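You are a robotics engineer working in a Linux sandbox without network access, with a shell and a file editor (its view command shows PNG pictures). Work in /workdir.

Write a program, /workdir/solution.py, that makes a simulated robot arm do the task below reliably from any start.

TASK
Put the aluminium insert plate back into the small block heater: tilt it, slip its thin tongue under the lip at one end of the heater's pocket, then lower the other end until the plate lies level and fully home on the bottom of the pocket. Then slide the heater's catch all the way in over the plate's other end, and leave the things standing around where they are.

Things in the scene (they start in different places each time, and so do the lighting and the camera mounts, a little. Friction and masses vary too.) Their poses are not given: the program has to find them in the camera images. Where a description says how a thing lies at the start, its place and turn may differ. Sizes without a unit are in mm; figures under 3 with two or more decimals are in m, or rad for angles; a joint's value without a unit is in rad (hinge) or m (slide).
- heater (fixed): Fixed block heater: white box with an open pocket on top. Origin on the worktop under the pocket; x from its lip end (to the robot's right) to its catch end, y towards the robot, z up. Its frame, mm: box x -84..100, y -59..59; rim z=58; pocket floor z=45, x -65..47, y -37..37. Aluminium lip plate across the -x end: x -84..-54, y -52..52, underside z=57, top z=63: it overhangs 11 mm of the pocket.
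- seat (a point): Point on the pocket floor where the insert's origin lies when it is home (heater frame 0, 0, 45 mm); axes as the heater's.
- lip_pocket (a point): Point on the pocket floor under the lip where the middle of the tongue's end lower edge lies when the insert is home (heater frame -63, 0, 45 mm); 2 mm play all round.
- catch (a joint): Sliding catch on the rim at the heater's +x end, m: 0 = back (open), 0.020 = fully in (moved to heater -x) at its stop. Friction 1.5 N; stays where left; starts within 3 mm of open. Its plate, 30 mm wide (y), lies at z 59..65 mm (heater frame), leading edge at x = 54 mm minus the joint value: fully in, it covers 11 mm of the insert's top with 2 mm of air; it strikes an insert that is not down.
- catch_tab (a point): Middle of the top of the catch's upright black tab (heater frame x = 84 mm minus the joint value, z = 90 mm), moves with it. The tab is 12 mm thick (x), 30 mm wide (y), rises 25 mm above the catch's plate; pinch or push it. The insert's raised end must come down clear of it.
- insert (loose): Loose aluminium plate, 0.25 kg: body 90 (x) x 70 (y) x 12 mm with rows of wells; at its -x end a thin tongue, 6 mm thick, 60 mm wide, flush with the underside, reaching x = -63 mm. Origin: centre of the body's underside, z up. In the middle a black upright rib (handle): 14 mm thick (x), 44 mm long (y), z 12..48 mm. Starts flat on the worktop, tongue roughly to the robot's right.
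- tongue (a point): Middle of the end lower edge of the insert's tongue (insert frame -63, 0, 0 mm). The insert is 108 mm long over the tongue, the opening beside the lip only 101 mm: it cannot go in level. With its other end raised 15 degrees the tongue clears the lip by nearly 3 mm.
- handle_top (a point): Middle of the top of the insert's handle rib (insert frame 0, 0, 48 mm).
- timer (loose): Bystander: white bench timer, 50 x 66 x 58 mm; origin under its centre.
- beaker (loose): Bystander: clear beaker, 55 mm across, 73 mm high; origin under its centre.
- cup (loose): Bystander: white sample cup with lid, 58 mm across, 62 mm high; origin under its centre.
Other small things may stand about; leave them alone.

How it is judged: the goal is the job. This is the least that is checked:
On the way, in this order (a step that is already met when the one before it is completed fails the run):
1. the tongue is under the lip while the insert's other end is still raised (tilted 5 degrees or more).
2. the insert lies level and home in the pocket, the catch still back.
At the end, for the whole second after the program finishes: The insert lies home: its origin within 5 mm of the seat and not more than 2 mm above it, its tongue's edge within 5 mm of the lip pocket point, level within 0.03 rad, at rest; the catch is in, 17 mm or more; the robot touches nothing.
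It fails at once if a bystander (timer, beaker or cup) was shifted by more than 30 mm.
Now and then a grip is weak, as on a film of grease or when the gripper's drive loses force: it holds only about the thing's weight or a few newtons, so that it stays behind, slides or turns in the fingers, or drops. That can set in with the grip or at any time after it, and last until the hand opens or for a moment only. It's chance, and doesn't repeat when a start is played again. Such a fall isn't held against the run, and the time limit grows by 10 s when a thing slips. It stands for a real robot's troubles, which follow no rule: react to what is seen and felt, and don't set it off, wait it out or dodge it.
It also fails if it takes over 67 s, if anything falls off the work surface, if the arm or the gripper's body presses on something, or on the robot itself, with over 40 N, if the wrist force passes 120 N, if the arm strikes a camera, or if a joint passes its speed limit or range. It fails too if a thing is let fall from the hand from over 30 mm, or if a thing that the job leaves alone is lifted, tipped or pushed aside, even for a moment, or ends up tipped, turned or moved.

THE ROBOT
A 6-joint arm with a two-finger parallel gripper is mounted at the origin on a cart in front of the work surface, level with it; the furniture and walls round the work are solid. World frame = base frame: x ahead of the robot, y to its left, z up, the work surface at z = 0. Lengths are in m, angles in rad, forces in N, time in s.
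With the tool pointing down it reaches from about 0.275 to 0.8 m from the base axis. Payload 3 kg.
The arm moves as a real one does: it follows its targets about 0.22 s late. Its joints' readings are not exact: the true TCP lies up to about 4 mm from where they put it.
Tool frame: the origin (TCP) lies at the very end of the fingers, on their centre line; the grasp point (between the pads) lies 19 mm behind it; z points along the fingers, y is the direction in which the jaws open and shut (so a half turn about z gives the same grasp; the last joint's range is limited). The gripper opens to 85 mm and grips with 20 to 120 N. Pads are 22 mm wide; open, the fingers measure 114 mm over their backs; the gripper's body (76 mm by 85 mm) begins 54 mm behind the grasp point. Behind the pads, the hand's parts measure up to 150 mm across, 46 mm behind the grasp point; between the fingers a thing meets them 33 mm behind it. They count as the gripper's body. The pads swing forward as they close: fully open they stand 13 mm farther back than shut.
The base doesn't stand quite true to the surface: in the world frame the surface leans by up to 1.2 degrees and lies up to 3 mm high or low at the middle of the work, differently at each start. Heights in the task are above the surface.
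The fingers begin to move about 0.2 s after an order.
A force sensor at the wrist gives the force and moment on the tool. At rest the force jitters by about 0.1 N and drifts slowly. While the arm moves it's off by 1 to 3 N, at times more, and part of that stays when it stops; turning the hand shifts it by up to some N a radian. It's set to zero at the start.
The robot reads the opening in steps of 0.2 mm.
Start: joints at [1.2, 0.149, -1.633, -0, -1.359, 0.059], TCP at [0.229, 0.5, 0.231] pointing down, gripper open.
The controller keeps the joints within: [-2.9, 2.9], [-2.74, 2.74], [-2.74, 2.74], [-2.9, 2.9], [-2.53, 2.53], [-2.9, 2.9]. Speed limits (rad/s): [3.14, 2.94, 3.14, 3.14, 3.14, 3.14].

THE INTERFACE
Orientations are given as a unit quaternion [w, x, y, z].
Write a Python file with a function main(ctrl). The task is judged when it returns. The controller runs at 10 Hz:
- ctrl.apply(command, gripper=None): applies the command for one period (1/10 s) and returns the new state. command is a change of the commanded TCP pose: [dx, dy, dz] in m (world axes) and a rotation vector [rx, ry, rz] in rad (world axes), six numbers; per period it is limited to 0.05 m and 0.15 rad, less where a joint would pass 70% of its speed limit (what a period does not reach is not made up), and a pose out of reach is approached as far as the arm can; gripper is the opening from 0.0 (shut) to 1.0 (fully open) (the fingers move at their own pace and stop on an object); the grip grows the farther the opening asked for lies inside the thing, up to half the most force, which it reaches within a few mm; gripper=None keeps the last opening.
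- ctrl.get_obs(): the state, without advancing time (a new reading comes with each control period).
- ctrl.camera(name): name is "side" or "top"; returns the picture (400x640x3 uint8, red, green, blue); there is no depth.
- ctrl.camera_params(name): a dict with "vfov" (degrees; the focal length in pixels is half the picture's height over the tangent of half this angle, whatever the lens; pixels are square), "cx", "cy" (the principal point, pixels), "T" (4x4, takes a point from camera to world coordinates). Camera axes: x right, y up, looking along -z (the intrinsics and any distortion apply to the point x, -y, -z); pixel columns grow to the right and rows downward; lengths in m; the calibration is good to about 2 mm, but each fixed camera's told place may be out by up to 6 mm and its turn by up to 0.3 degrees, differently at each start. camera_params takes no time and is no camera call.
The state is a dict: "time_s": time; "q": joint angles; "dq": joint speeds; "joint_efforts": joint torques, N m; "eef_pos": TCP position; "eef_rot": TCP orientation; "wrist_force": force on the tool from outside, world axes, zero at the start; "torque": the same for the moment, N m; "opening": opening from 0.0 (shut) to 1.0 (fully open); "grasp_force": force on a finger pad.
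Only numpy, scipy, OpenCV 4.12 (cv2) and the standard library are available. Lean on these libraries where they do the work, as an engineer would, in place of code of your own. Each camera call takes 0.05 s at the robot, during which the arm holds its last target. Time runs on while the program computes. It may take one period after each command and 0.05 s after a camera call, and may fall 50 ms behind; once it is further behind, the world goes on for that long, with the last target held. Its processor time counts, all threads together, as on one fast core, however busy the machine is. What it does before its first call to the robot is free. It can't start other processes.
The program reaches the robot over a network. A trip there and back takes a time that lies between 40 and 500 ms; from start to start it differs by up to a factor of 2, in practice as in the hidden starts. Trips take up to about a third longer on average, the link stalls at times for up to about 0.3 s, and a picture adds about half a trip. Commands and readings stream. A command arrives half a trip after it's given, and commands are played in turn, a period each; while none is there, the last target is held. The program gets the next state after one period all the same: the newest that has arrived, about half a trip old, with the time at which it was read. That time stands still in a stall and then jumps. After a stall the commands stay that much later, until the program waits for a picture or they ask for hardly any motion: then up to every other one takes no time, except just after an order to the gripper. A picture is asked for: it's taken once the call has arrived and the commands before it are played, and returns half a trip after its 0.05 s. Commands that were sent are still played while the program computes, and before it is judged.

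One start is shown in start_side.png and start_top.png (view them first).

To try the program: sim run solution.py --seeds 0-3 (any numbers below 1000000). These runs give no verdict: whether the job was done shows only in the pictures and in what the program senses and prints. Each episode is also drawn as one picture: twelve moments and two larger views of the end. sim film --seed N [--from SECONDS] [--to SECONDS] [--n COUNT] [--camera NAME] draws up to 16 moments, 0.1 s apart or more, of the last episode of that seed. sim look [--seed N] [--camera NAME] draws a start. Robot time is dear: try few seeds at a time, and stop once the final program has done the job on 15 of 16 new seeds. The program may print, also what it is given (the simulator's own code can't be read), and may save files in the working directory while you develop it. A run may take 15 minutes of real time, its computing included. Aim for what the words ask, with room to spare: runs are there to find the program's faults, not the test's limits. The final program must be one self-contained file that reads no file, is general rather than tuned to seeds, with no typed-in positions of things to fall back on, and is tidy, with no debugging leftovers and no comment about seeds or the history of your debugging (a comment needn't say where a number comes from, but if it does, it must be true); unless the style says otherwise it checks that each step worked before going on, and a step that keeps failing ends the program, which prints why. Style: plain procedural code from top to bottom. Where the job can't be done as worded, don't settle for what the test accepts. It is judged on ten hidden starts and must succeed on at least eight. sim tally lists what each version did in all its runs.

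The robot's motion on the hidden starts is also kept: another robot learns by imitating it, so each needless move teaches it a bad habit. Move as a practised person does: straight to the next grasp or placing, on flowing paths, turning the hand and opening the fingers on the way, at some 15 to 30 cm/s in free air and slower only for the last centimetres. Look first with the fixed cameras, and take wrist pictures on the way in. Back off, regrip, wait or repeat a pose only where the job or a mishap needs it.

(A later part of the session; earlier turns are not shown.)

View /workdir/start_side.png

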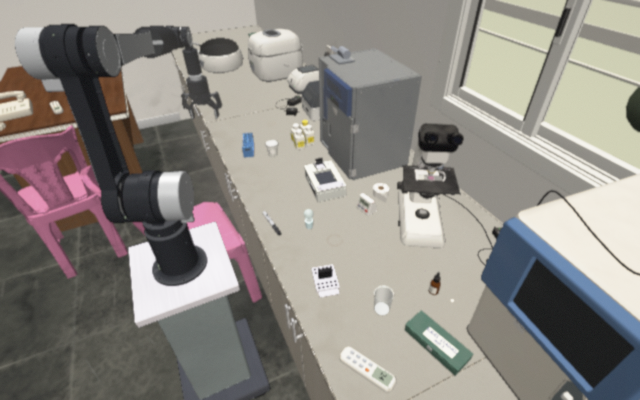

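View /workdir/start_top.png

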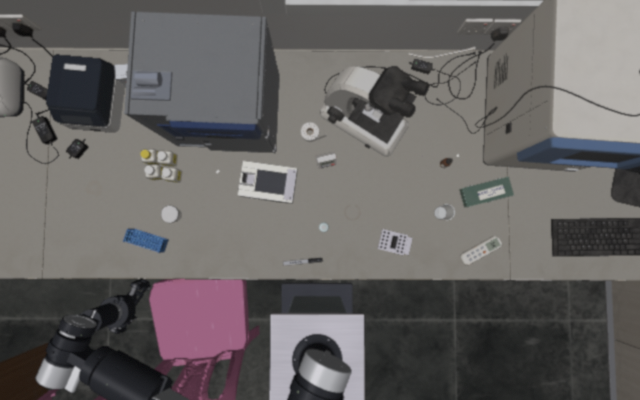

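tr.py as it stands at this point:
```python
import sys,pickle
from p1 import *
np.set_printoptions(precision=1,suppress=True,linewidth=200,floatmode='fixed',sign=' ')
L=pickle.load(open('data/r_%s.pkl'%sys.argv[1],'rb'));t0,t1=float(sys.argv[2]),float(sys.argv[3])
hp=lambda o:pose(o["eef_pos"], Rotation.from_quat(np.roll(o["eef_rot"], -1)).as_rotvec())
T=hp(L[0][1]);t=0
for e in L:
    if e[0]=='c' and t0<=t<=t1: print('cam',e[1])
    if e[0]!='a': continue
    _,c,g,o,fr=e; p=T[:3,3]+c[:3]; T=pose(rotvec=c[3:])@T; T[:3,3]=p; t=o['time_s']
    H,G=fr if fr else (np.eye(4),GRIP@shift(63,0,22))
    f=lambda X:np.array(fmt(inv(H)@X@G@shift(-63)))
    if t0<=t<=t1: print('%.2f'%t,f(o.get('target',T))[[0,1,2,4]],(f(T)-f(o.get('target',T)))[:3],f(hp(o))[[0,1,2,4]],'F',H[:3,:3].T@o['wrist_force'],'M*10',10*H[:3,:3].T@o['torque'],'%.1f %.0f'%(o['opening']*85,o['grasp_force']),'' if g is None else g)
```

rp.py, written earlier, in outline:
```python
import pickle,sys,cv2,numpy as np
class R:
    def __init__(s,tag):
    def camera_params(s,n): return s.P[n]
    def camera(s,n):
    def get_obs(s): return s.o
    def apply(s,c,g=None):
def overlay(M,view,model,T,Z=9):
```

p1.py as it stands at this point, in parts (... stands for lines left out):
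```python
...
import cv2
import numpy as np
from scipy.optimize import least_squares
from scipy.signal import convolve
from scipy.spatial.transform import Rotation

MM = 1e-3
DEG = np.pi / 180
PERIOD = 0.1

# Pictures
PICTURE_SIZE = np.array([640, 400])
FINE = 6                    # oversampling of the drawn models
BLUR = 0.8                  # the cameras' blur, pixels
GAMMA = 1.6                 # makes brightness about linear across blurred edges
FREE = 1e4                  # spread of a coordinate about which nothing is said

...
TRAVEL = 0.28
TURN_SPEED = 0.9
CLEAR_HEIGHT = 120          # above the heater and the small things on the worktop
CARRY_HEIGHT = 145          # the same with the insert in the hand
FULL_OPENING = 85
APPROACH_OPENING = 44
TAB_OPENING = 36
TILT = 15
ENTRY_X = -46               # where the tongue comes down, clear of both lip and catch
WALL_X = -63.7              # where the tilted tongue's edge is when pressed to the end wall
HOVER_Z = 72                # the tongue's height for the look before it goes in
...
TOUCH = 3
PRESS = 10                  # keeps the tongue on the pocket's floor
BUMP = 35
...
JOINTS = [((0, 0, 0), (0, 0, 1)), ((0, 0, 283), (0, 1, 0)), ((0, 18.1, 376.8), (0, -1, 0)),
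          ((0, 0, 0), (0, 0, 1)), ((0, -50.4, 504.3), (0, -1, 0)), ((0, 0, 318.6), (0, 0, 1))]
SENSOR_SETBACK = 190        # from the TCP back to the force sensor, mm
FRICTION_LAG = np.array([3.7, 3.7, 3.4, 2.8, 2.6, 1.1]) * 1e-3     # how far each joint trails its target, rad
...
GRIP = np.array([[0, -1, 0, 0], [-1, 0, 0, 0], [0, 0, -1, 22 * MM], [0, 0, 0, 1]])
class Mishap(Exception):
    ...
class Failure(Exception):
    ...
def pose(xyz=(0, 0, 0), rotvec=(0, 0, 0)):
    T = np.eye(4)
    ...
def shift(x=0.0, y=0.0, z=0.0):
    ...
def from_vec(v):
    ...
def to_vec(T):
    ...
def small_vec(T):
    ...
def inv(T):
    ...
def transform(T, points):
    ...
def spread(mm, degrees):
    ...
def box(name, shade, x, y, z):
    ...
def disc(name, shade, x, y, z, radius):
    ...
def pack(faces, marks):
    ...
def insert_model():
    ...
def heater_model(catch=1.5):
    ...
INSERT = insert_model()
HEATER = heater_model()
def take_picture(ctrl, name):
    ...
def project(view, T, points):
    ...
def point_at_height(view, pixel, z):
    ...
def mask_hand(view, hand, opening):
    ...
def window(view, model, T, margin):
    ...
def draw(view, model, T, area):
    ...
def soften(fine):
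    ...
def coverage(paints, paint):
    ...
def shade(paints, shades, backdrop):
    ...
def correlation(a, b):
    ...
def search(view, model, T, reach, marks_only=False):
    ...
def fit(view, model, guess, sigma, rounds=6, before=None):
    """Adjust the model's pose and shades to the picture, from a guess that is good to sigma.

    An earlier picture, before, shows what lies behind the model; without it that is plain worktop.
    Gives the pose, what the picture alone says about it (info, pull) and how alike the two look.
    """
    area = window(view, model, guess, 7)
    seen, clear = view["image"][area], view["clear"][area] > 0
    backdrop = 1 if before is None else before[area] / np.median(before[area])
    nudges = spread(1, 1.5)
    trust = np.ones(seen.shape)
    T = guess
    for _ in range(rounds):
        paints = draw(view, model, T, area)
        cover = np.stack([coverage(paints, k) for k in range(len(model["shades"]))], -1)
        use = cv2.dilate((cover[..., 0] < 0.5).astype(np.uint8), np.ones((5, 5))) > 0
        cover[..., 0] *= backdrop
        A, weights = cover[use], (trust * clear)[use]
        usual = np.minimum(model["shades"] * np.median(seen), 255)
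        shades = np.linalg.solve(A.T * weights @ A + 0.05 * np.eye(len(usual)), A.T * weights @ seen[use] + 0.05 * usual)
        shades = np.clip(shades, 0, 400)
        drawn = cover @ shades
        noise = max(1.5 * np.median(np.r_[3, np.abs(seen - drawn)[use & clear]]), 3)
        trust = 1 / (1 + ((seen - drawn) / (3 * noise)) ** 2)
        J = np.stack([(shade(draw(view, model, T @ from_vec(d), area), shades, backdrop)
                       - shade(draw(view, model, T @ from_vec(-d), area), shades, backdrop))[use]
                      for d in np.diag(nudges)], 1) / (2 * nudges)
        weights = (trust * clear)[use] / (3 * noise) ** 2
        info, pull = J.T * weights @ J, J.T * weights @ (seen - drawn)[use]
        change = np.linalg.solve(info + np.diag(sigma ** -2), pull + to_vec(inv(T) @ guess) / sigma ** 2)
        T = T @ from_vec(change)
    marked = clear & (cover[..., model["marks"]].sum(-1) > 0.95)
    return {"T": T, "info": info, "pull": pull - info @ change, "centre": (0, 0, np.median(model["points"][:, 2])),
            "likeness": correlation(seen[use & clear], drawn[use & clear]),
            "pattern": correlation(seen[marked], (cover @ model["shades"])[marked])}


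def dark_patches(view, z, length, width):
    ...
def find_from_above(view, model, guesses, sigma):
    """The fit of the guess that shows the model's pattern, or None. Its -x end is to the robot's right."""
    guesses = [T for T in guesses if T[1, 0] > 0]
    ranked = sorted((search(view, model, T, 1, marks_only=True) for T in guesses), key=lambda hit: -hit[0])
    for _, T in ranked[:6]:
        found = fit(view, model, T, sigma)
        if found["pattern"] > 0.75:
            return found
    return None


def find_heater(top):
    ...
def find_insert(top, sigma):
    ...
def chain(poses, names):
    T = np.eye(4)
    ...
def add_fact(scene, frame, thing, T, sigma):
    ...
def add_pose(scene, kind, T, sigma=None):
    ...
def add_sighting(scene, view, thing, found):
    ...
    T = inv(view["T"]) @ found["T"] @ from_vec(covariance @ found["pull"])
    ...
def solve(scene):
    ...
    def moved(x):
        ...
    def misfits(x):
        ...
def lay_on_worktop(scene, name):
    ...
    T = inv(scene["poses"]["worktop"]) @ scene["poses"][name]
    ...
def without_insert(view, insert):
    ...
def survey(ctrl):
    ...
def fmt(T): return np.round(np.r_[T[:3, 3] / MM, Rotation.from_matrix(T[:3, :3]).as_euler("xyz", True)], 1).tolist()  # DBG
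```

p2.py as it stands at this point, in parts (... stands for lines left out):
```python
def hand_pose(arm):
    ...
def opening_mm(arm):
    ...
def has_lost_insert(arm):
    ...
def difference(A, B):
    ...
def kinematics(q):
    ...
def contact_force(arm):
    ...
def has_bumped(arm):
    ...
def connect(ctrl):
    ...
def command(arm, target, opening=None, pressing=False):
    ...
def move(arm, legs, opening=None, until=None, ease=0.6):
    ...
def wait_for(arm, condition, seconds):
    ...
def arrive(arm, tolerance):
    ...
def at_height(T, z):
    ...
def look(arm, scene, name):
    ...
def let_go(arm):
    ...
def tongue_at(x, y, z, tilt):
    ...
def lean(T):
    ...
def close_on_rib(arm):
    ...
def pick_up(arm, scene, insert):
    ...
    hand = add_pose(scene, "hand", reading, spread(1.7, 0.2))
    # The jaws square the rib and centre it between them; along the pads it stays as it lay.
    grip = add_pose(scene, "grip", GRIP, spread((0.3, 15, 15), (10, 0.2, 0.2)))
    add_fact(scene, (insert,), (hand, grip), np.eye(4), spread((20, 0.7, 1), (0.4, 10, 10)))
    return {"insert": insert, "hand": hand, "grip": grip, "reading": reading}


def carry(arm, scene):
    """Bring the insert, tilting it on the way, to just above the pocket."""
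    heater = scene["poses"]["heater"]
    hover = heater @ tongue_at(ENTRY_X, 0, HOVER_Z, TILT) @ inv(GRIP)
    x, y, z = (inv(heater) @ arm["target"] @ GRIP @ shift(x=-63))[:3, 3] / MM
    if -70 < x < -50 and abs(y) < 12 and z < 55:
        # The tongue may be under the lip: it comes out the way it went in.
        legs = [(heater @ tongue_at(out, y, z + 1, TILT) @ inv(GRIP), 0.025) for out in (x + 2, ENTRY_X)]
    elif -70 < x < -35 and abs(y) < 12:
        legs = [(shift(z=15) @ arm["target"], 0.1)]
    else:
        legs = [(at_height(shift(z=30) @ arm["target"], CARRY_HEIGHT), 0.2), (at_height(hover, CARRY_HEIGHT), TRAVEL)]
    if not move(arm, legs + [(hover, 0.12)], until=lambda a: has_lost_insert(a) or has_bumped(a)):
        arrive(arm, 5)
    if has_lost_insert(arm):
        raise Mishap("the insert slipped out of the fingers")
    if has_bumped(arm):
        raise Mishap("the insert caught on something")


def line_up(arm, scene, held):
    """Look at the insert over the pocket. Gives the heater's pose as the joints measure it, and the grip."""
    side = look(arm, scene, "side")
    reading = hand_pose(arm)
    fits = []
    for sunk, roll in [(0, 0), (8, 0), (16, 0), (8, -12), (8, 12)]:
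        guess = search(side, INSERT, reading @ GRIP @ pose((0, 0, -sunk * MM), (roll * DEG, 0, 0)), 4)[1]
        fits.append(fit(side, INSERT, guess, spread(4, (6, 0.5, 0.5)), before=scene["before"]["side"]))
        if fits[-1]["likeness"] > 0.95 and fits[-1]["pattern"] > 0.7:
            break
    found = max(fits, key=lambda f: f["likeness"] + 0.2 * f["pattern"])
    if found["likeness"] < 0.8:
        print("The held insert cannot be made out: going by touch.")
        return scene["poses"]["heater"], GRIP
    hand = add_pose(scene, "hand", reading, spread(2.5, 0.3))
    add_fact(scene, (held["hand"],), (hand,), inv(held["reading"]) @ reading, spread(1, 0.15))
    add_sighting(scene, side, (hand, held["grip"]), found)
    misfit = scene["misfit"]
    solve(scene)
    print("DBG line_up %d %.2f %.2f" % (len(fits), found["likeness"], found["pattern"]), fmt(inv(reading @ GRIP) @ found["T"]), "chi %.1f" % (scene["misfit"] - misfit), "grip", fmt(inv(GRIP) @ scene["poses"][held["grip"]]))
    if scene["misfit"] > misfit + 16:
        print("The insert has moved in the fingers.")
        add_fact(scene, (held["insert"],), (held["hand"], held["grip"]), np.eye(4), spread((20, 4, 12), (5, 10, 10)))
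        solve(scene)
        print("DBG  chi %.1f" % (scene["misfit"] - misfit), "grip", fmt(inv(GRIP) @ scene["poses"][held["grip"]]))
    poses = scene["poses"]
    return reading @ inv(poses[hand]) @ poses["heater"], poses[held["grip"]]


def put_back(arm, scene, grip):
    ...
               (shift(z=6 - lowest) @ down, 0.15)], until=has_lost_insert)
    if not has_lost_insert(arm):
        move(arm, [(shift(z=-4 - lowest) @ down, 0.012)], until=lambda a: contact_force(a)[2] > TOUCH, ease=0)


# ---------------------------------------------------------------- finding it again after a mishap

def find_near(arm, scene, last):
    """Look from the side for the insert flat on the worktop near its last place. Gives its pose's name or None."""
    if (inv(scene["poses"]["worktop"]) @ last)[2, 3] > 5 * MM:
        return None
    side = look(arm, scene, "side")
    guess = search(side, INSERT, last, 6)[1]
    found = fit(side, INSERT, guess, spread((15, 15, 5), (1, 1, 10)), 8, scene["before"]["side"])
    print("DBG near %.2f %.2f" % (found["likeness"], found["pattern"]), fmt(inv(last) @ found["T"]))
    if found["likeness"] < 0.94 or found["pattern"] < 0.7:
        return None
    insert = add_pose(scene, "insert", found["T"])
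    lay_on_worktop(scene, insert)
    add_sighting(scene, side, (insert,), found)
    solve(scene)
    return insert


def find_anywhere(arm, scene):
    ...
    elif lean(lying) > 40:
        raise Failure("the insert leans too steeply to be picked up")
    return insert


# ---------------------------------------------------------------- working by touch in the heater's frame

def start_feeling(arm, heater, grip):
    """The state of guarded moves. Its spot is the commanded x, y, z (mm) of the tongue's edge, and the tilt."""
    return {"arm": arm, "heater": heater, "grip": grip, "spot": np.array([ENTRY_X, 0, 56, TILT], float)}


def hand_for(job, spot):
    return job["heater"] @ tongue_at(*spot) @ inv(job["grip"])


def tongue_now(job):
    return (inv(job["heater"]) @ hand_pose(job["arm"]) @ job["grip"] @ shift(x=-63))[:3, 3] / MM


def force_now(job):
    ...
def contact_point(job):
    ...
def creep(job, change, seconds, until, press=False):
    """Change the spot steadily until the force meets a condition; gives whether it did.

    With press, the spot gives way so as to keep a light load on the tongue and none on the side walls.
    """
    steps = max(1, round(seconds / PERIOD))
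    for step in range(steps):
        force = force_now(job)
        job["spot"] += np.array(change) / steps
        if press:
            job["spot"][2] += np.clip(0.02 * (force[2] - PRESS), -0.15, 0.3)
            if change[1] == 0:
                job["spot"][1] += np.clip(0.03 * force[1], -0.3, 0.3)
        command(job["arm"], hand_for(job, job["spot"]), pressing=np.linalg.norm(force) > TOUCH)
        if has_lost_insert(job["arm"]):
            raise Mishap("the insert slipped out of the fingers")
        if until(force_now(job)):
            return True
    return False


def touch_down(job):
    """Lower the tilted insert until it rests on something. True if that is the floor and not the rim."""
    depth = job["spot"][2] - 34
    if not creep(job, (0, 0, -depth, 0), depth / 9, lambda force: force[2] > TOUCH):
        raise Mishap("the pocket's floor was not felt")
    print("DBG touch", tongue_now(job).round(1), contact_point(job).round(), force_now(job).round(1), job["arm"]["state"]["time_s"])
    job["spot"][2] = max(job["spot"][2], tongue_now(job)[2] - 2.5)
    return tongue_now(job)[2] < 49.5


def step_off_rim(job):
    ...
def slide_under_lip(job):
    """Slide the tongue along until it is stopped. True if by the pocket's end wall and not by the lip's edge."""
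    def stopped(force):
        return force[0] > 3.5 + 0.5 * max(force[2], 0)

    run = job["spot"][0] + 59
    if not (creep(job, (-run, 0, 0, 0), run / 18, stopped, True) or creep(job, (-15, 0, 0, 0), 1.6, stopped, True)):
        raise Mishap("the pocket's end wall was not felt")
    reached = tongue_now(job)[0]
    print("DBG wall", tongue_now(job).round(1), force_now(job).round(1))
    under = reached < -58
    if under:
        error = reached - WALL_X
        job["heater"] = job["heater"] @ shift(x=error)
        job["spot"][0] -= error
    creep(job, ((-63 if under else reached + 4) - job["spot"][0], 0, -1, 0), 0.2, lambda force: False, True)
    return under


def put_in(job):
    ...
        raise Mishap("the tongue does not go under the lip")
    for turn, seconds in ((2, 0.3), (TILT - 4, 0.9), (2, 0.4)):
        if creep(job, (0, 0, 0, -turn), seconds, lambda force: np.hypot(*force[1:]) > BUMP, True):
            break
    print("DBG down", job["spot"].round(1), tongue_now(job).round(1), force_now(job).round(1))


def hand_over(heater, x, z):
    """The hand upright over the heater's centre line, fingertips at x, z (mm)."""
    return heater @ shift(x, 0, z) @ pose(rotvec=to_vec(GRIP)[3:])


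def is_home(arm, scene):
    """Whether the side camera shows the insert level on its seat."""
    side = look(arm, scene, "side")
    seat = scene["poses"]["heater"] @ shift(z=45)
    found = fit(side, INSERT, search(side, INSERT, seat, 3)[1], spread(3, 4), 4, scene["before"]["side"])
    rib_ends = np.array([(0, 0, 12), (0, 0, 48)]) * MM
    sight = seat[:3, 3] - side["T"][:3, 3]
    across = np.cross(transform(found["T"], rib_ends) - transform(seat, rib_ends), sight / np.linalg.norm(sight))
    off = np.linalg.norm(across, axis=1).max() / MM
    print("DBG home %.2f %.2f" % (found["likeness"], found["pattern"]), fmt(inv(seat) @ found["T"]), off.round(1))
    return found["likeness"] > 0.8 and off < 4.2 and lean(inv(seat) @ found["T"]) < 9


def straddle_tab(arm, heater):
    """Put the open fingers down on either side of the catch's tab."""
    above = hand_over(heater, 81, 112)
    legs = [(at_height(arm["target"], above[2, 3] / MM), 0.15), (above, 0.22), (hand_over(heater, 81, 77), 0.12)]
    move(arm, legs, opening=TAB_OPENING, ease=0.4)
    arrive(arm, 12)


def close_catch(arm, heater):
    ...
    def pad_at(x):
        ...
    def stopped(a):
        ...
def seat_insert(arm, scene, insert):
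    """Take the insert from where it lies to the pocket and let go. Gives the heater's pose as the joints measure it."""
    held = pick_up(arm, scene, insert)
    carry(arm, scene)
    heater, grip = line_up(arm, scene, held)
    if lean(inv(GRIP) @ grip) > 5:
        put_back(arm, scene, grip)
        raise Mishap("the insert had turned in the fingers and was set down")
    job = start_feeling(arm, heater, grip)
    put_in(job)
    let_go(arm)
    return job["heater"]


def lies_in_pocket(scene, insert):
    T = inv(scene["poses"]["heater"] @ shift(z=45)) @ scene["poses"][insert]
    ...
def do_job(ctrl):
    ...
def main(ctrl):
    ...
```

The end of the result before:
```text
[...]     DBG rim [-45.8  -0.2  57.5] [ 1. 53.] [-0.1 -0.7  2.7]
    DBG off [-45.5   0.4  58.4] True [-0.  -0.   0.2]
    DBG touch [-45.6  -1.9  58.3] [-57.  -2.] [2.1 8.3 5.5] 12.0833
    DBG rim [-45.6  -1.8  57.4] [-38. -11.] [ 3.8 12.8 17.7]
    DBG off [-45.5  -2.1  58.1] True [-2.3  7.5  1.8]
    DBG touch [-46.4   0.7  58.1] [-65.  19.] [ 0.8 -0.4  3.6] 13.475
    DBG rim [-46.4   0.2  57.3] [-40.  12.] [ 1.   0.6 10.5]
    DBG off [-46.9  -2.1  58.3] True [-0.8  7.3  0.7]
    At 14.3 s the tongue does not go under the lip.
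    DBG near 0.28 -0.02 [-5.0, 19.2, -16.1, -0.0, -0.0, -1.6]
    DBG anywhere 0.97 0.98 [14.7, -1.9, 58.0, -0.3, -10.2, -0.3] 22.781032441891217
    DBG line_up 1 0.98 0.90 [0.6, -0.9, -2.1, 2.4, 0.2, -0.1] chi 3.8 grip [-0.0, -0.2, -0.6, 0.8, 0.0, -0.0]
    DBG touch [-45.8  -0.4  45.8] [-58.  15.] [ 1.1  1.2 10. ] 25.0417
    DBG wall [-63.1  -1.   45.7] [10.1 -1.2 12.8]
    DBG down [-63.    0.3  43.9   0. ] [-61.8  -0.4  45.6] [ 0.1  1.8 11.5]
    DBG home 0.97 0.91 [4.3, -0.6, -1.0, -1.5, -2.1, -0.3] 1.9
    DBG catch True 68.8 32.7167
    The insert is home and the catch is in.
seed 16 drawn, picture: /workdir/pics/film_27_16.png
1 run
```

```bash
cd /workdir; python3 tr.py 79028 13 24 | awk 'NR%2==0 || /cam/'; python3 rp.py 89339 54495 93771 30047 | grep -c line_up
```

View /workdir/pics/film_26_15.png

```text
13.13 [ 482.6 -128.7   50.4   -1.0] [ 0.0  0.0  0.0] [ 468.1 -137.7  105.2   -0.6] F [ 0.5 -0.0  1.3] M*10 [ 0.2 -0.6 -0.1] 44.1 0 
13.32 [ 482.5 -128.4   28.8   -1.0] [ 0.0  0.0  0.0] [ 478.8 -133.2   76.1   -0.6] F [ 0.5 -0.6  0.7] M*10 [ 0.2 -0.1 -0.1] 44.1 0 
13.53 [ 482.4 -128.3   20.3   -1.0] [ 0.0  0.0  0.0] [ 483.2 -131.4   46.2   -0.7] F [-0.7 -0.6 -1.6] M*10 [ 0.1 -0.3 -0.0] 44.1 0 
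13.72 [ 482.4 -128.3   19.6   -1.0] [ 0.0  0.0  0.0] [ 482.4 -129.2   28.5   -0.9] F [ 0.5 -0.1 -0.8] M*10 [ 0.0  0.1 -0.1] 44.1 0 
13.93 [ 482.4 -128.3   19.6   -1.0] [ 0.0  0.0  0.0] [ 482.7 -128.4   22.3   -0.9] F [-0.2  0.3  0.4] M*10 [-0.0 -0.1 -0.1] 44.1 0 
14.13 [ 482.4 -128.3   19.6   -1.0] [ 0.0  0.0  0.0] [ 482.7 -128.2   20.8   -0.9] F [ 0.0  0.1 -0.1] M*10 [-0.1 -0.0  0.1] 39.3 0 
14.33 [ 482.4 -128.3   19.6   -1.0] [ 0.0  0.0  0.0] [ 482.9 -128.1   20.6   -0.9] F [  0.4   1.1  18.9] M*10 [ 2.0  0.0 -0.2] 12.7 63 
14.52 [ 482.4 -128.3   21.8   -1.0] [ 0.0  0.0  0.0] [ 482.9 -128.1   20.6   -0.9] F [-0.4  0.7 17.4] M*10 [ 1.5  1.0  0.0] 12.7 63 
14.72 [ 482.4 -128.3   41.8   -1.0] [ 0.0  0.0  0.0] [ 482.8 -128.1   20.6   -0.9] F [-0.5  0.8 17.3] M*10 [ 1.5  0.9 -0.1] 12.7 63 
14.93 [ 482.4 -128.3   79.6   -1.0] [ 0.0  0.0  0.0] [ 481.0 -127.7   21.9   -1.0] F [ 0.8 -0.7 -2.6] M*10 [-0.4 -0.4  0.1] 13.4 22 
15.11 [ 483.8 -129.2  118.5   -1.1] [ 0.0  0.0  0.0] [ 477.4 -126.8   41.6   -1.2] F [ 1.3 -0.1 -2.5] M*10 [-0.0  0.2 -0.1] 12.2 65 
15.33 [ 503.3 -142.0  141.6   -3.7] [ 0.0  0.0  0.0] [ 480.3 -127.1   83.8   -1.1] F [ 0.5 -0.5 -1.6] M*10 [-0.1  0.1 -0.1] 12.2 65 
15.53 [ 545.8 -169.9  145.0   -9.3] [ 0.0  0.0  0.0] [ 487.5 -127.2  119.0   -1.8] F [-1.4  0.6 -3.1] M*10 [ 0.6  0.2 -0.0] 12.2 65 
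15.72 [ 583.7 -194.8  140.6  -14.2] [ 0.0  0.0  0.0] [ 513.3 -140.8  143.9   -4.6] F [ 0.0  0.3 -2.1] M*10 [-0.3  0.6 -0.0] 12.2 65 
15.93 [ 595.8 -202.8  123.3  -15.8] [ 0.0  0.0  0.0] [ 554.3 -166.8  148.5  -10.0] F [ 0.3 -1.6 -1.5] M*10 [-1.6  0.1 -0.2] 12.2 65 
16.13 [ 596.2 -203.0  108.2  -15.8] [ 0.0  0.0  0.0] [ 584.6 -187.9  140.5  -13.9] F [ 0.5 -0.6 -2.4] M*10 [-3.0  0.1 -0.2] 12.2 65 
16.32 [ 596.2 -203.0  105.5  -15.8] [ 0.0  0.0  0.0] [ 592.1 -195.0  124.7  -15.5] F [ 0.5  0.8 -2.9] M*10 [-2.8  0.9  0.1] 12.2 65 
16.53 [ 596.2 -203.0  105.5  -15.8] [ 0.0  0.0  0.0] [ 595.0 -200.3  110.1  -15.8] F [-0.2 -0.2 -2.9] M*10 [-3.2  0.8  0.0] 12.2 65 
cam side
17.19 [-46.0   0.0  63.8 -15.0] [ 0.0  0.0  0.0] [-47.8   0.5  70.9 -14.9] F [-0.4 -0.1 -2.2] M*10 [-0.1  3.0 -0.1] 12.2 65 
17.37 [-46.0  -0.0  56.2 -15.0] [ 0.0  0.0  0.0] [-47.8   0.0  69.0 -15.0] F [-0.5  0.3 -2.1] M*10 [ 0.1  3.1 -0.1] 12.2 65 
17.59 [-46.0   0.0  55.1 -15.0] [ 0.0 -0.0  0.0] [-48.1  -2.1  63.1 -15.0] F [-0.6 -0.4 -2.3] M*10 [-0.1  3.0 -0.1] 12.2 65 
17.79 [-46.0   0.0  53.3 -15.0] [ 0.0  0.0 -0.1] [-48.1  -2.2  59.1 -15.0] F [-0.0 -0.1 -2.2] M*10 [-0.0  3.0 -0.2] 12.2 65 
17.98 [-46.0   0.0  51.4 -15.0] [ 0.0 -0.0  0.0] [-47.9  -0.5  55.8 -15.0] F [ 0.0  0.1 -1.8] M*10 [ 0.0  3.1 -0.1] 12.2 65 
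18.18 [-46.0   0.0  49.6 -15.0] [ 0.0  0.0  0.0] [-46.8  -0.2  53.5 -15.0] F [-0.6 -0.2 -2.5] M*10 [-0.1  3.0 -0.1] 12.2 65 
18.38 [-46.0   0.0  47.8 -15.0] [ 0.0 -0.0  0.0] [-46.0  -0.1  51.5 -15.0] F [-0.4 -0.4 -2.3] M*10 [-0.0  3.0 -0.1] 12.2 65 
18.58 [-46.0   0.0  45.9 -15.0] [ 0.0  0.0  0.0] [-45.4  -0.3  49.9 -15.0] F [ 0.7  0.0  2.4] M*10 [ 0.9  0.7 -0.3] 12.2 65 
18.79 [-46.0   0.0  47.4 -15.0] [-1.1 -3.4  7.8] [-45.1  -0.7  49.2 -15.0] F [  2.6   1.8  11.2] M*10 [ 5.2 -3.3 -0.1] 12.2 67 
18.99 [-46.0  -1.2  47.5 -15.0] [-1.1 -1.8  3.2] [-45.1  -0.7  49.2 -15.0] F [  2.2   1.9  10.8] M*10 [ 5.4 -2.4 -0.1] 12.2 67 
19.19 [-46.0  -2.4  47.6 -15.0] [-1.4 -1.7  3.2] [-45.1  -0.7  49.2 -15.0] F [  2.4   1.9  10.8] M*10 [ 5.4 -2.3 -0.1] 12.2 67 
19.39 [-46.0  -3.5  47.8 -15.0] [-1.7 -1.7  3.2] [-45.2  -1.5  48.9 -15.0] F [  2.9   6.2  14.5] M*10 [13.7 -3.1  1.4] 12.2 67 
19.59 [-46.0  -4.7  48.0 -15.0] [-1.9 -1.7  3.3] [-45.1  -1.6  48.8 -15.1] F [  2.4  10.0  16.1] M*10 [20.1 -2.9  2.7] 12.2 68 
19.79 [-46.0  -5.9  48.4 -15.0] [-1.9 -1.6  3.2] [-45.0  -1.6  48.7 -15.1] F [  1.8  14.2  17.7] M*10 [27.7 -2.1  4.8] 12.2 68 
19.98 [-46.0  -7.1  48.8 -15.0] [-1.9 -1.6  3.2] [-45.0  -1.6  48.7 -15.2] F [  0.9  17.7  18.7] M*10 [34.6 -0.6  6.6] 12.2 68 
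20.19 [-46.0   0.4  48.8 -15.0] [-5.0 -1.0  4.8] [-44.9  -1.8  48.8 -15.2] F [-0.2 21.3 19.3] M*10 [ 41.6   1.5   7.9] 12.2 68 
20.39 [-47.9   0.7  48.1 -15.0] [-5.1  1.0  1.6] [-44.8  -1.3  48.6 -15.2] F [  0.1   7.2  14.2] M*10 [ 14.8   3.6   2.3] 12.2 68 
20.59 [-51.6   1.0  48.5 -15.0] [-6.6 -1.1  3.3] [-44.9  -1.1  48.3 -15.1] F [ 5.9 -0.6 23.0] M*10 [  0.8 -10.7  -0.8] 12.2 69 
20.78 [-55.3   1.0  49.1 -15.0] [-6.6 -1.0  3.3] [-45.6  -1.3  48.4 -15.1] F [ 6.6 -0.0 22.9] M*10 [  1.7 -12.2  -0.4] 12.2 69 
20.99 [-59.0   1.0  49.7 -15.0] [-6.6 -1.0  3.3] [-49.2  -1.1  48.4 -15.1] F [ 6.6 -0.4 22.0] M*10 [  0.8 -11.3  -0.3] 12.2 69 
21.18 [-60.9   1.0  50.3 -15.0] [-6.6 -1.0  3.3] [-52.6  -0.8  48.4 -15.1] F [ 5.5 -1.2 21.4] M*10 [ -0.7 -10.5  -0.5] 12.2 68 
21.39 [-62.7   0.9  50.7 -15.0] [-6.7 -0.9  3.3] [-55.7  -0.1  49.0 -15.2] F [ 3.8 -0.8 14.0] M*10 [ 0.0 -6.2 -0.4] 12.2 67 
21.57 [-64.6   0.9  50.9 -15.0] [-6.6 -0.9  3.3] [-57.6   0.2  49.3 -15.2] F [ 3.2 -0.7  9.7] M*10 [ 0.3 -3.5 -0.3] 12.2 66 
21.79 [-66.5   0.9  51.0 -15.0] [-6.6 -0.9  3.3] [-59.8   0.6  49.6 -15.2] F [ 1.7 -0.3  4.4] M*10 [ 0.5 -0.8 -0.1] 12.2 66 
21.98 [-68.4   0.9  50.7 -15.0] [-4.0 -0.5  2.0] [-65.9   1.1  51.3 -14.9] F [-0.3 -0.3 -2.1] M*10 [ 0.1  3.2 -0.1] 12.2 65 
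22.19 [-68.1   0.9  49.9 -15.0] [ 3.2  0.9 -2.0] [-67.7   1.1  52.7 -15.0] F [13.2  0.3 -4.2] M*10 [  0.8 -28.5  -0.2] 12.2 65 
22.38 [-66.9   1.0  49.1 -14.3] [ 2.2 -0.7  2.8] [-67.7   1.0  52.7 -15.0] F [13.5  0.6 -3.1] M*10 [  1.5 -28.8  -0.2] 12.2 65 
22.59 [-66.9   1.0  48.8 -13.0] [ 2.2 -0.7  2.8] [-66.8   0.8  51.8 -15.0] F [ 6.0  0.7 -0.9] M*10 [  3.2 -11.8   0.0] 12.2 65 
22.79 [-66.9   1.0  48.6 -10.6] [ 2.2 -0.7  2.7] [-66.3   0.4  49.9 -14.1] F [ 7.0  0.0  6.5] M*10 [  0.6 -12.4  -0.0] 12.2 66 
22.99 [-66.9   1.0  48.5  -8.1] [ 2.3 -0.7  2.8] [-66.3   0.4  50.0 -12.3] F [ 7.4 -0.8  6.9] M*10 [  0.7 -13.3  -0.1] 12.2 66 
23.18 [-66.9   1.0  48.5  -5.7] [ 2.3 -0.8  2.8] [-66.2   0.3  50.0 -10.1] F [ 7.4 -0.9  7.1] M*10 [  1.1 -13.3  -0.2] 12.2 66 
23.39 [-66.9   1.0  48.5  -3.2] [ 2.4 -0.8  2.8] [-66.1   0.2  50.0  -7.5] F [ 8.8 -0.0  7.3] M*10 [  1.5 -13.9  -0.1] 12.2 66 
23.59 [-66.9   1.0  48.5  -1.5] [ 2.4 -0.8  2.8] [-66.0   0.2  50.0  -5.1] F [ 8.2 -0.2  8.7] M*10 [  1.8 -14.5  -0.3] 12.2 66 
23.78 [-66.9   1.1  48.5  -0.5] [ 2.4 -0.9  2.9] [-65.9   0.1  50.0  -2.9] F [ 8.0  0.5  8.4] M*10 [  2.3 -13.4  -0.6] 12.2 66 
23.98 [-66.9   1.1  48.5   0.0] [ 2.4 -0.9  2.9] [-65.8   0.1  50.0  -1.5] F [ 9.0  0.4  8.5] M*10 [  2.4 -13.6  -0.8] 12.2 66 0.4235294117647059
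4
```

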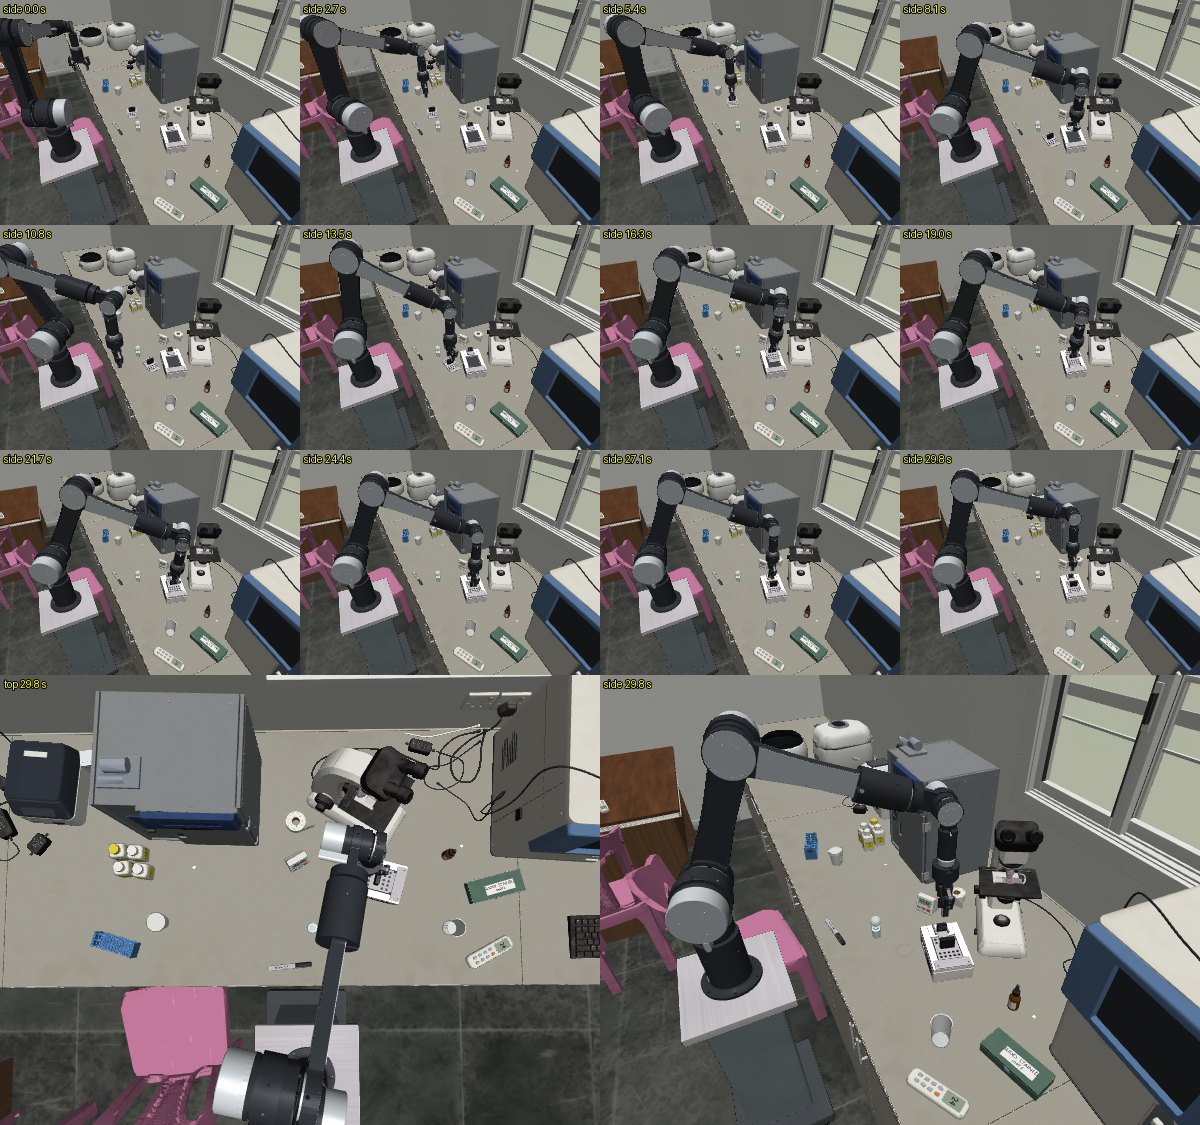

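```bash
cd /workdir; python3 - <<'E'
def rep(s,a,b):
    assert s.count(a)==1,a
    return s.replace(a,b)
s=open('p1.py').read()
s=rep(s,'''    marked = clear &''','''    inside = clear & (coverage(paints, 0) < 0.05)
    marked = clear &''')
s=rep(s,'''            "pattern": corr''','''            "shading": correlation(seen[inside], (cover @ model["shades"])[inside]),
            "pattern": corr''')
s=rep(s,"(info, pull) and how alike the two look.","(info, pull), and three correlations with\n    the picture: of the fitted drawing (likeness), of the usual shades (shading) and of the marks (pattern).")
open('p1.py','w').write(s)
s=open('p2.py').read()
s=rep(s,'''def carry(arm, scene):
    """Bring the insert, tilting it on the way, to just above the pocket."""
''','''def carry(arm, scene):
    """Bring the insert, tilting it on the way, to just above the pocket. True if the grip felt steady."""
    def must_stop(a):
        grip_forces.append(a["state"]["grasp_force"])
        return has_lost_insert(a) or has_bumped(a)

    grip_forces = []
''')
s=rep(s,"until=lambda a: has_lost_insert(a) or has_bumped(a)","until=must_stop")
s=rep(s,'''caught on something")
''','''caught on something")
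    return 0.8 * max(grip_forces) < grip_forces[-1] < min(grip_forces[2:]) + 2
''')
s=rep(s,"def line_up(arm, scene, held):","def line_up(arm, scene, held, steady):")
s=rep(s,'''    if scene["misfit"] > misfit + 16:
        print("The insert has moved in the fingers.")''','''    if not steady or scene["misfit"] > misfit + 12:
        print("The insert may have moved in the fingers.")''').replace("spread((20, 4, 12), (5, 10, 10))","spread((20, 3, 12), (3, 10, 10))")
s=rep(s,'''    carry(arm, scene)
    heater, grip = line_up(arm, scene, held)
''','''    steady = carry(arm, scene)
    grip = line_up(arm, scene, held, steady)
''')
s=rep(s,'''Look at the insert over the pocket. Gives the heater's pose as the joints measure it, and the grip."""''','''Look at the insert over the pocket. Notes the heater's pose as the joints measure it; gives the grip."""''')
s=rep(s,'return scene["poses"]["heater"], GRIP','return GRIP')
s=rep(s,'''    return reading @ inv(poses[hand]) @ poses["heater"], poses[held["grip"]]''','''    arm["heater"] = reading @ inv(poses[hand]) @ poses["heater"]
    return poses[held["grip"]]''')
s=rep(s,"def start_feeling(arm, heater, grip)","def start_feeling(arm, grip)").replace('"heater": heater, "grip": grip, "spot"','"grip": grip, "spot"').replace('job["heater"]','job["arm"]["heater"]')
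s=rep(s,'''            job["spot"][2] += np.clip(0.02 * (force[2] - PRESS), -0.15, 0.3)
''','''            job["spot"][2] = min(job["spot"][2] + np.clip(0.02 * (force[2] - PRESS), -0.15, 0.3), job["touched_at"])
''')
s=rep(s,'''    job["spot"][2] = max(job["spot"][2], tongue_now(job)[2] - 2.5)
    return tongue_now(job)[2] < 49.5''','''    height = job["touched_at"] = tongue_now(job)[2]
    if height > 57.5:
        raise Mishap("the insert came to rest too high")
    job["spot"][2] = max(job["spot"][2], height - 2.5)
    return height < 48.5 or height < 52 and contact_point(job)[0] < -50 or contact_point(job)[0] < -56''')
s=rep(s,"(-15, 0, 0, 0), 1.6","(-20, 0, 0, 0), 2.1")
s=rep(s,'''def find_near(arm, scene, last):''','''def find_near(scene, side, last):''')
s=rep(s,'''        return None
    side = look(arm, scene, "side")
''','''        return None
''')
s=rep(s,'''def is_home(arm, scene):
    """Whether the side camera shows the insert level on its seat."""
    side = look(arm, scene, "side")
''','''def is_home(scene, side):
    """Whether the side camera shows the insert down on its seat."""
''')
s=rep(s,'''return found["likeness"] > 0.8 and off''','''return found["shading"] > 0.7 and off''').replace('"DBG home %.2f %.2f" % (found["likeness"]','"DBG home %.2f %.2f" % (found["shading"]')
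a=s.index('def hand_over');b=s.index('def is_home');c=s.index('def straddle_tab');d=s.index('def main')
s=s[:a]+s[b:c]+'''# ---------------------------------------------------------------- the catch

def over_heater(arm, x, z):
    """The hand upright over the heater's centre line, fingertips at x, z (mm)."""
    return arm["heater"] @ shift(x, 0, z) @ pose(rotvec=to_vec(GRIP)[3:])


def straddle_tab(arm):
    """Put the open fingers down on either side of the catch's tab."""
    above = over_heater(arm, 81, 112)
    legs = [(at_height(arm["target"], above[2, 3] / MM), 0.15), (above, 0.22), (over_heater(arm, 81, TAB_Z), 0.12)]
    if move(arm, legs, until=lambda a: has_bumped(a) and opening_mm(a) > TAB_OPENING - 2, ease=0.4):
        raise Mishap("the hand met something on its way to the catch")
    arrive(arm, 12)


def close_catch(arm):
    """Push the tab in to its stop with the inside of the outer finger; if it is blocked early, draw it back.

    The tab's outer face goes from x = 90 mm to 70 mm; an insert that is not down stops it near 81 mm.
    """
    def pad_at(x):
        return over_heater(arm, x - TAB_OPENING / 2, TAB_Z)

    def stopped(a):
        return contact_force(a) @ a["heater"][:3, 0] > 7

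    felt = move(arm, [(pad_at(88), 0.06), (pad_at(74), 0.03), (pad_at(57), 0.01)], until=stopped, ease=0.2)
    reached = (inv(arm["heater"]) @ hand_pose(arm))[0, 3] / MM + opening_mm(arm) / 2
    print("DBG catch", felt, round(reached, 1), arm["state"]["time_s"])
    if reached > 75.5:
        move(arm, [(pad_at(77 + TAB_OPENING), 0.05)], ease=0.3)
        raise Mishap("the catch is blocked")
    if not felt:
        raise Mishap("the catch's stop was not felt")
    move(arm, [(pad_at(78), 0.08), (shift(z=60) @ pad_at(80), 0.2)], ease=0.3)
    arrive(arm, 20)


# ---------------------------------------------------------------- the job

def seat_insert(arm, scene, insert):
    """Take the insert from where it lies into the pocket and let go."""
    held = pick_up(arm, scene, insert)
    steady = carry(arm, scene)
    grip = line_up(arm, scene, held, steady)
    if lean(inv(GRIP) @ grip) > 5:
        put_back(arm, scene, grip)
        raise Mishap("the insert had turned in the fingers and was set down")
    put_in(start_feeling(arm, grip))
    let_go(arm)


def recover(arm, scene, insert):
    """Let go, rise and look for the insert. Gives the name of its pose, or None if it lies home."""
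    let_go(arm)
    move(arm, [(at_height(arm["target"], CARRY_HEIGHT), 0.2)], ease=0.3)
    side = look(arm, scene, "side")
    if is_home(scene, side):
        return None
    insert = insert and find_near(scene, side, scene["poses"][insert]) or find_anywhere(arm, scene)
    on_seat = inv(scene["poses"]["heater"] @ shift(z=45)) @ scene["poses"][insert]
    if np.linalg.norm(on_seat[:2, 3]) < 5 * MM and abs(on_seat[2, 3]) < 3.5 * MM and lean(on_seat) < 4:
        return None
    return insert


def do_job(ctrl):
    arm = connect(ctrl)
    scene = survey(ctrl)
    arm["heater"] = scene["poses"]["heater"]
    insert = "insert"
    for attempt in range(ATTEMPTS):
        if attempt > 0:
            insert = recover(arm, scene, insert)
        try:
            if insert is not None:
                seat_insert(arm, scene, insert)
            straddle_tab(arm)
            side = look(arm, scene, "side")
            if insert is not None and not is_home(scene, side):
                raise Mishap("the insert does not lie home")
            close_catch(arm)
            return
        except Mishap as mishap:
            print(f"At {arm['state']['time_s']:.1f} s: {mishap}.")
    raise Failure(f"{ATTEMPTS} attempts went wrong")


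'''+s[d:]
open('p2.py','w').write(s)
s=open('p1.py').read().replace("PERIOD = 0.1\n","PERIOD = 0.1\nATTEMPTS = 4\n");open('p1.py','w').write(s)
E
cat p1.py p2.py > cur.py; cat > t5.py <<'E'
from cur import *
from rp import R
for tag in '69617 79028 89339 27981'.split():
    c=R(tag);arm=connect(c);sc=survey(c)
    while True:
        try: v=look(arm,sc,'side')
        except IndexError: break
        print('   ->',arm['state']['time_s'],is_home(sc,v))
E
python3 t5.py
cat > inj.py <<'E'

_cmd=command; _S={'n':None}
if MODE==0:
    _lu=line_up
    def line_up(*a):
        g=_lu(*a)
        if _S['n'] is None: _S['n']=1; return g@pose(rotvec=(.1,0,0))
        return g
else:
    def command(arm,target,opening=None,pressing=False):
        if _S['n'] is None and pressing and (inv(arm['heater'])@hand_pose(arm)@GRIP@shift(-63))[0,3]<-.050:
            _S['n']=1; raise Mishap('injected')
        _cmd(arm,target,opening,pressing)
E
for m in 0 1; do (cat p1.py p2.py; echo "MODE=$m"; cat inj.py wrap.py) > dev.py; sim run dev.py --seeds $((17+m)) | sed 's/peaks.*: {/{/'; done
```

```text
DBG survey chi 13.3 heater [536.5, 29.6, -0.8, -0.2, 0.6, 84.9] 0.99 insert [575.6, -226.7, 2.0, 0.2, 0.6, 117.2] 0.98
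DBG home -0.02 0.34 [-2.3, 5.8, -5.8, 1.5, 3.8, -5.1] 8.0
   -> 8.7083 False
DBG home 0.95 0.91 [10.8, -2.5, 13.7, -2.9, -4.5, -2.9] 16.9
   -> 15.7 False
DBG home 0.95 0.87 [12.1, -2.9, 11.7, -2.5, -4.6, -2.7] 16.3
   -> 18.1417 False
DBG home -0.05 0.36 [-3.0, 6.7, -3.9, 2.0, 2.8, -5.1] 7.7
   -> 22.8167 False
DBG home 0.96 0.90 [3.0, -0.3, 0.2, -1.8, -2.3, -0.3] 1.9
   -> 30.9083 True
DBG survey chi 6.7 heater [593.2, -210.3, -4.1, 0.2, -1.1, 74.4] 0.99 insert [478.9, 171.1, 2.8, 0.2, -1.1, 73.7] 0.98
DBG home 0.57 0.02 [-9.7, 8.8, -11.3, 2.3, 14.0, -5.2] 15.6
   -> 8.575 False
DBG home 0.56 0.03 [-8.4, 8.0, -12.2, 1.2, 13.3, -5.5] 15.2
   -> 11.25 False
DBG home 0.04 -0.27 [5.3, -7.7, 7.3, 3.6, -1.2, 0.6] 13.6
   -> 16.8833 False
DBG home 0.96 0.94 [2.5, -2.5, -1.8, -2.7, -2.9, -0.7] 1.3
   -> 26.1 True
DBG survey chi 19.0 heater [427.5, 221.7, -0.5, 0.8, 0.2, 99.6] 0.98 insert [587.0, -207.2, -0.1, 0.7, -0.3, 134.1] 0.98
DBG home 0.11 -0.05 [0.4, 8.4, -6.4, 2.6, 3.8, -2.3] 10.0
   -> 9.0583 False
DBG home 0.96 0.82 [-1.0, -1.8, 1.9, -3.0, -0.7, -0.9] 2.0
   -> 17.35 True
DBG survey chi 8.8 heater [404.7, 268.0, 1.3, 0.1, -0.6, 81.7] 0.99 insert [566.5, -34.7, -2.1, 0.4, -0.5, 58.5] 0.98
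DBG home 0.78 -0.34 [-17.3, -9.0, -10.6, -1.7, 4.7, -1.1] 20.3
   -> 7.4083 False
DBG home -0.29 -0.03 [9.4, 1.6, 8.5, 1.6, 4.1, -0.8] 14.2
   -> 13.1 False
DBG home 0.97 0.83 [1.6, -0.5, -0.3, -0.9, 0.9, -0.2] 1.2
   -> 21.5083 True
seed 17: ran (32.37 s, 0.78 s of it while the program computed)
  {'wrist_N': 24.52, 'joint_speed': 0.25}
  printed:
    LOG 50682
    DBG survey chi 13.4 heater [547.7, -302.9, -4.4, 0.2, -0.9, 85.5] 0.99 insert [453.6, 107.6, 2.5, 0.3, -0.9, 82.0] 0.98
    DBG line_up 1 0.98 0.96 [-0.4, -1.5, -7.2, -0.6, -0.1, -0.2] chi 1.7 grip [-0.0, 0.9, -1.2, -0.0, -0.0, -0.0]
    At 11.9 s: the insert had turned in the fingers and was set down.
    DBG home 0.53 0.14 [-5.1, 9.8, -9.2, 5.1, 6.1, -1.2] 13.2
    DBG near 0.97 0.89 [3.8, -0.6, -3.0, -0.7, -0.2, -0.3]
    At 16.8 s: the insert slipped out of the fingers.
    DBG home 0.53 0.14 [-4.2, 9.1, -9.8, 4.6, 5.6, -1.7] 12.8
    DBG near 0.98 0.90 [11.6, -0.1, -10.5, -0.3, -0.6, -0.4]
    DBG line_up 1 0.98 0.94 [0.5, -0.0, -4.5, -0.2, -0.1, -0.1] chi 0.7 grip [-0.0, 0.9, -1.3, 0.1, -0.0, -0.0]
    DBG touch [-45.5  -0.3  45. ] [-53.  18.] [1.  0.5 6.2] 26.375
    DBG wall [-62.7  -1.8  45. ] [12.5 -0.5 14.1]
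    DBG down [-63.   -0.1  44.4   0. ] [-62.9  -1.2  44.7] [-1.6 -0.7 10.2]
    Traceback (most recent call last):
      File "/workdir/dev.py", line 952, in main
        try: _main(w)
             ~~~~~^^^
      File "/workdir/dev.py", line 916, in main
        do_job(ctrl)
        ~~~~~~^^^^^^
      File "/workdir/dev.py", line 902, in do_job
        straddle_tab(arm)
        ~~~~~~~~~~~~^^^^^
      File "/workdir/dev.py", line 834, in straddle_tab
        legs = [(at_height(arm["target"], above[2, 3] / MM), 0.15), (above, 0.22), (over_heater(arm, 81, TAB_Z), 0.12)]
                                                                                                         ^^^^^
    NameError: name 'TAB_Z' is not defined
seed 17 drawn, picture: /workdir/pics/film_28_17.png
1 run
seed 18: ran (13.94 s, 0.36 s of it while the program computed)
  {'wrist_N': 21.22, 'joint_speed': 0.22}
  printed:
    LOG 73217
    DBG survey chi 5.9 heater [558.0, 182.2, 2.0, -0.3, -0.6, 75.7] 0.99 insert [465.0, -148.3, -1.8, -0.5, -0.4, 99.1] 0.97
    DBG line_up 1 0.98 0.78 [2.7, -0.2, 2.6, 0.6, -0.0, -0.3] chi 5.6 grip [0.0, 2.2, 0.4, 0.3, 0.0, -0.0]
    DBG touch [-45.4  -0.1  46.3] [-73.  -3.] [0.9 1.4 7.8] 10.5667
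    At 11.4 s: injected.
    DBG home 0.97 0.82 [1.8, -0.0, 0.8, -1.8, 0.0, -0.1] 2.3
    Traceback (most recent call last):
      File "/workdir/dev.py", line 952, in main
        try: _main(w)
             ~~~~~^^^
      File "/workdir/dev.py", line 916, in main
        do_job(ctrl)
        ~~~~~~^^^^^^
      File "/workdir/dev.py", line 902, in do_job
        straddle_tab(arm)
        ~~~~~~~~~~~~^^^^^
      File "/workdir/dev.py", line 834, in straddle_tab
        legs = [(at_height(arm["target"], above[2, 3] / MM), 0.15), (above, 0.22), (over_heater(arm, 81, TAB_Z), 0.12)]
                                                                                                         ^^^^^
    NameError: name 'TAB_Z' is not defined
seed 18 drawn, picture: /workdir/pics/film_29_18.png
1 run
```

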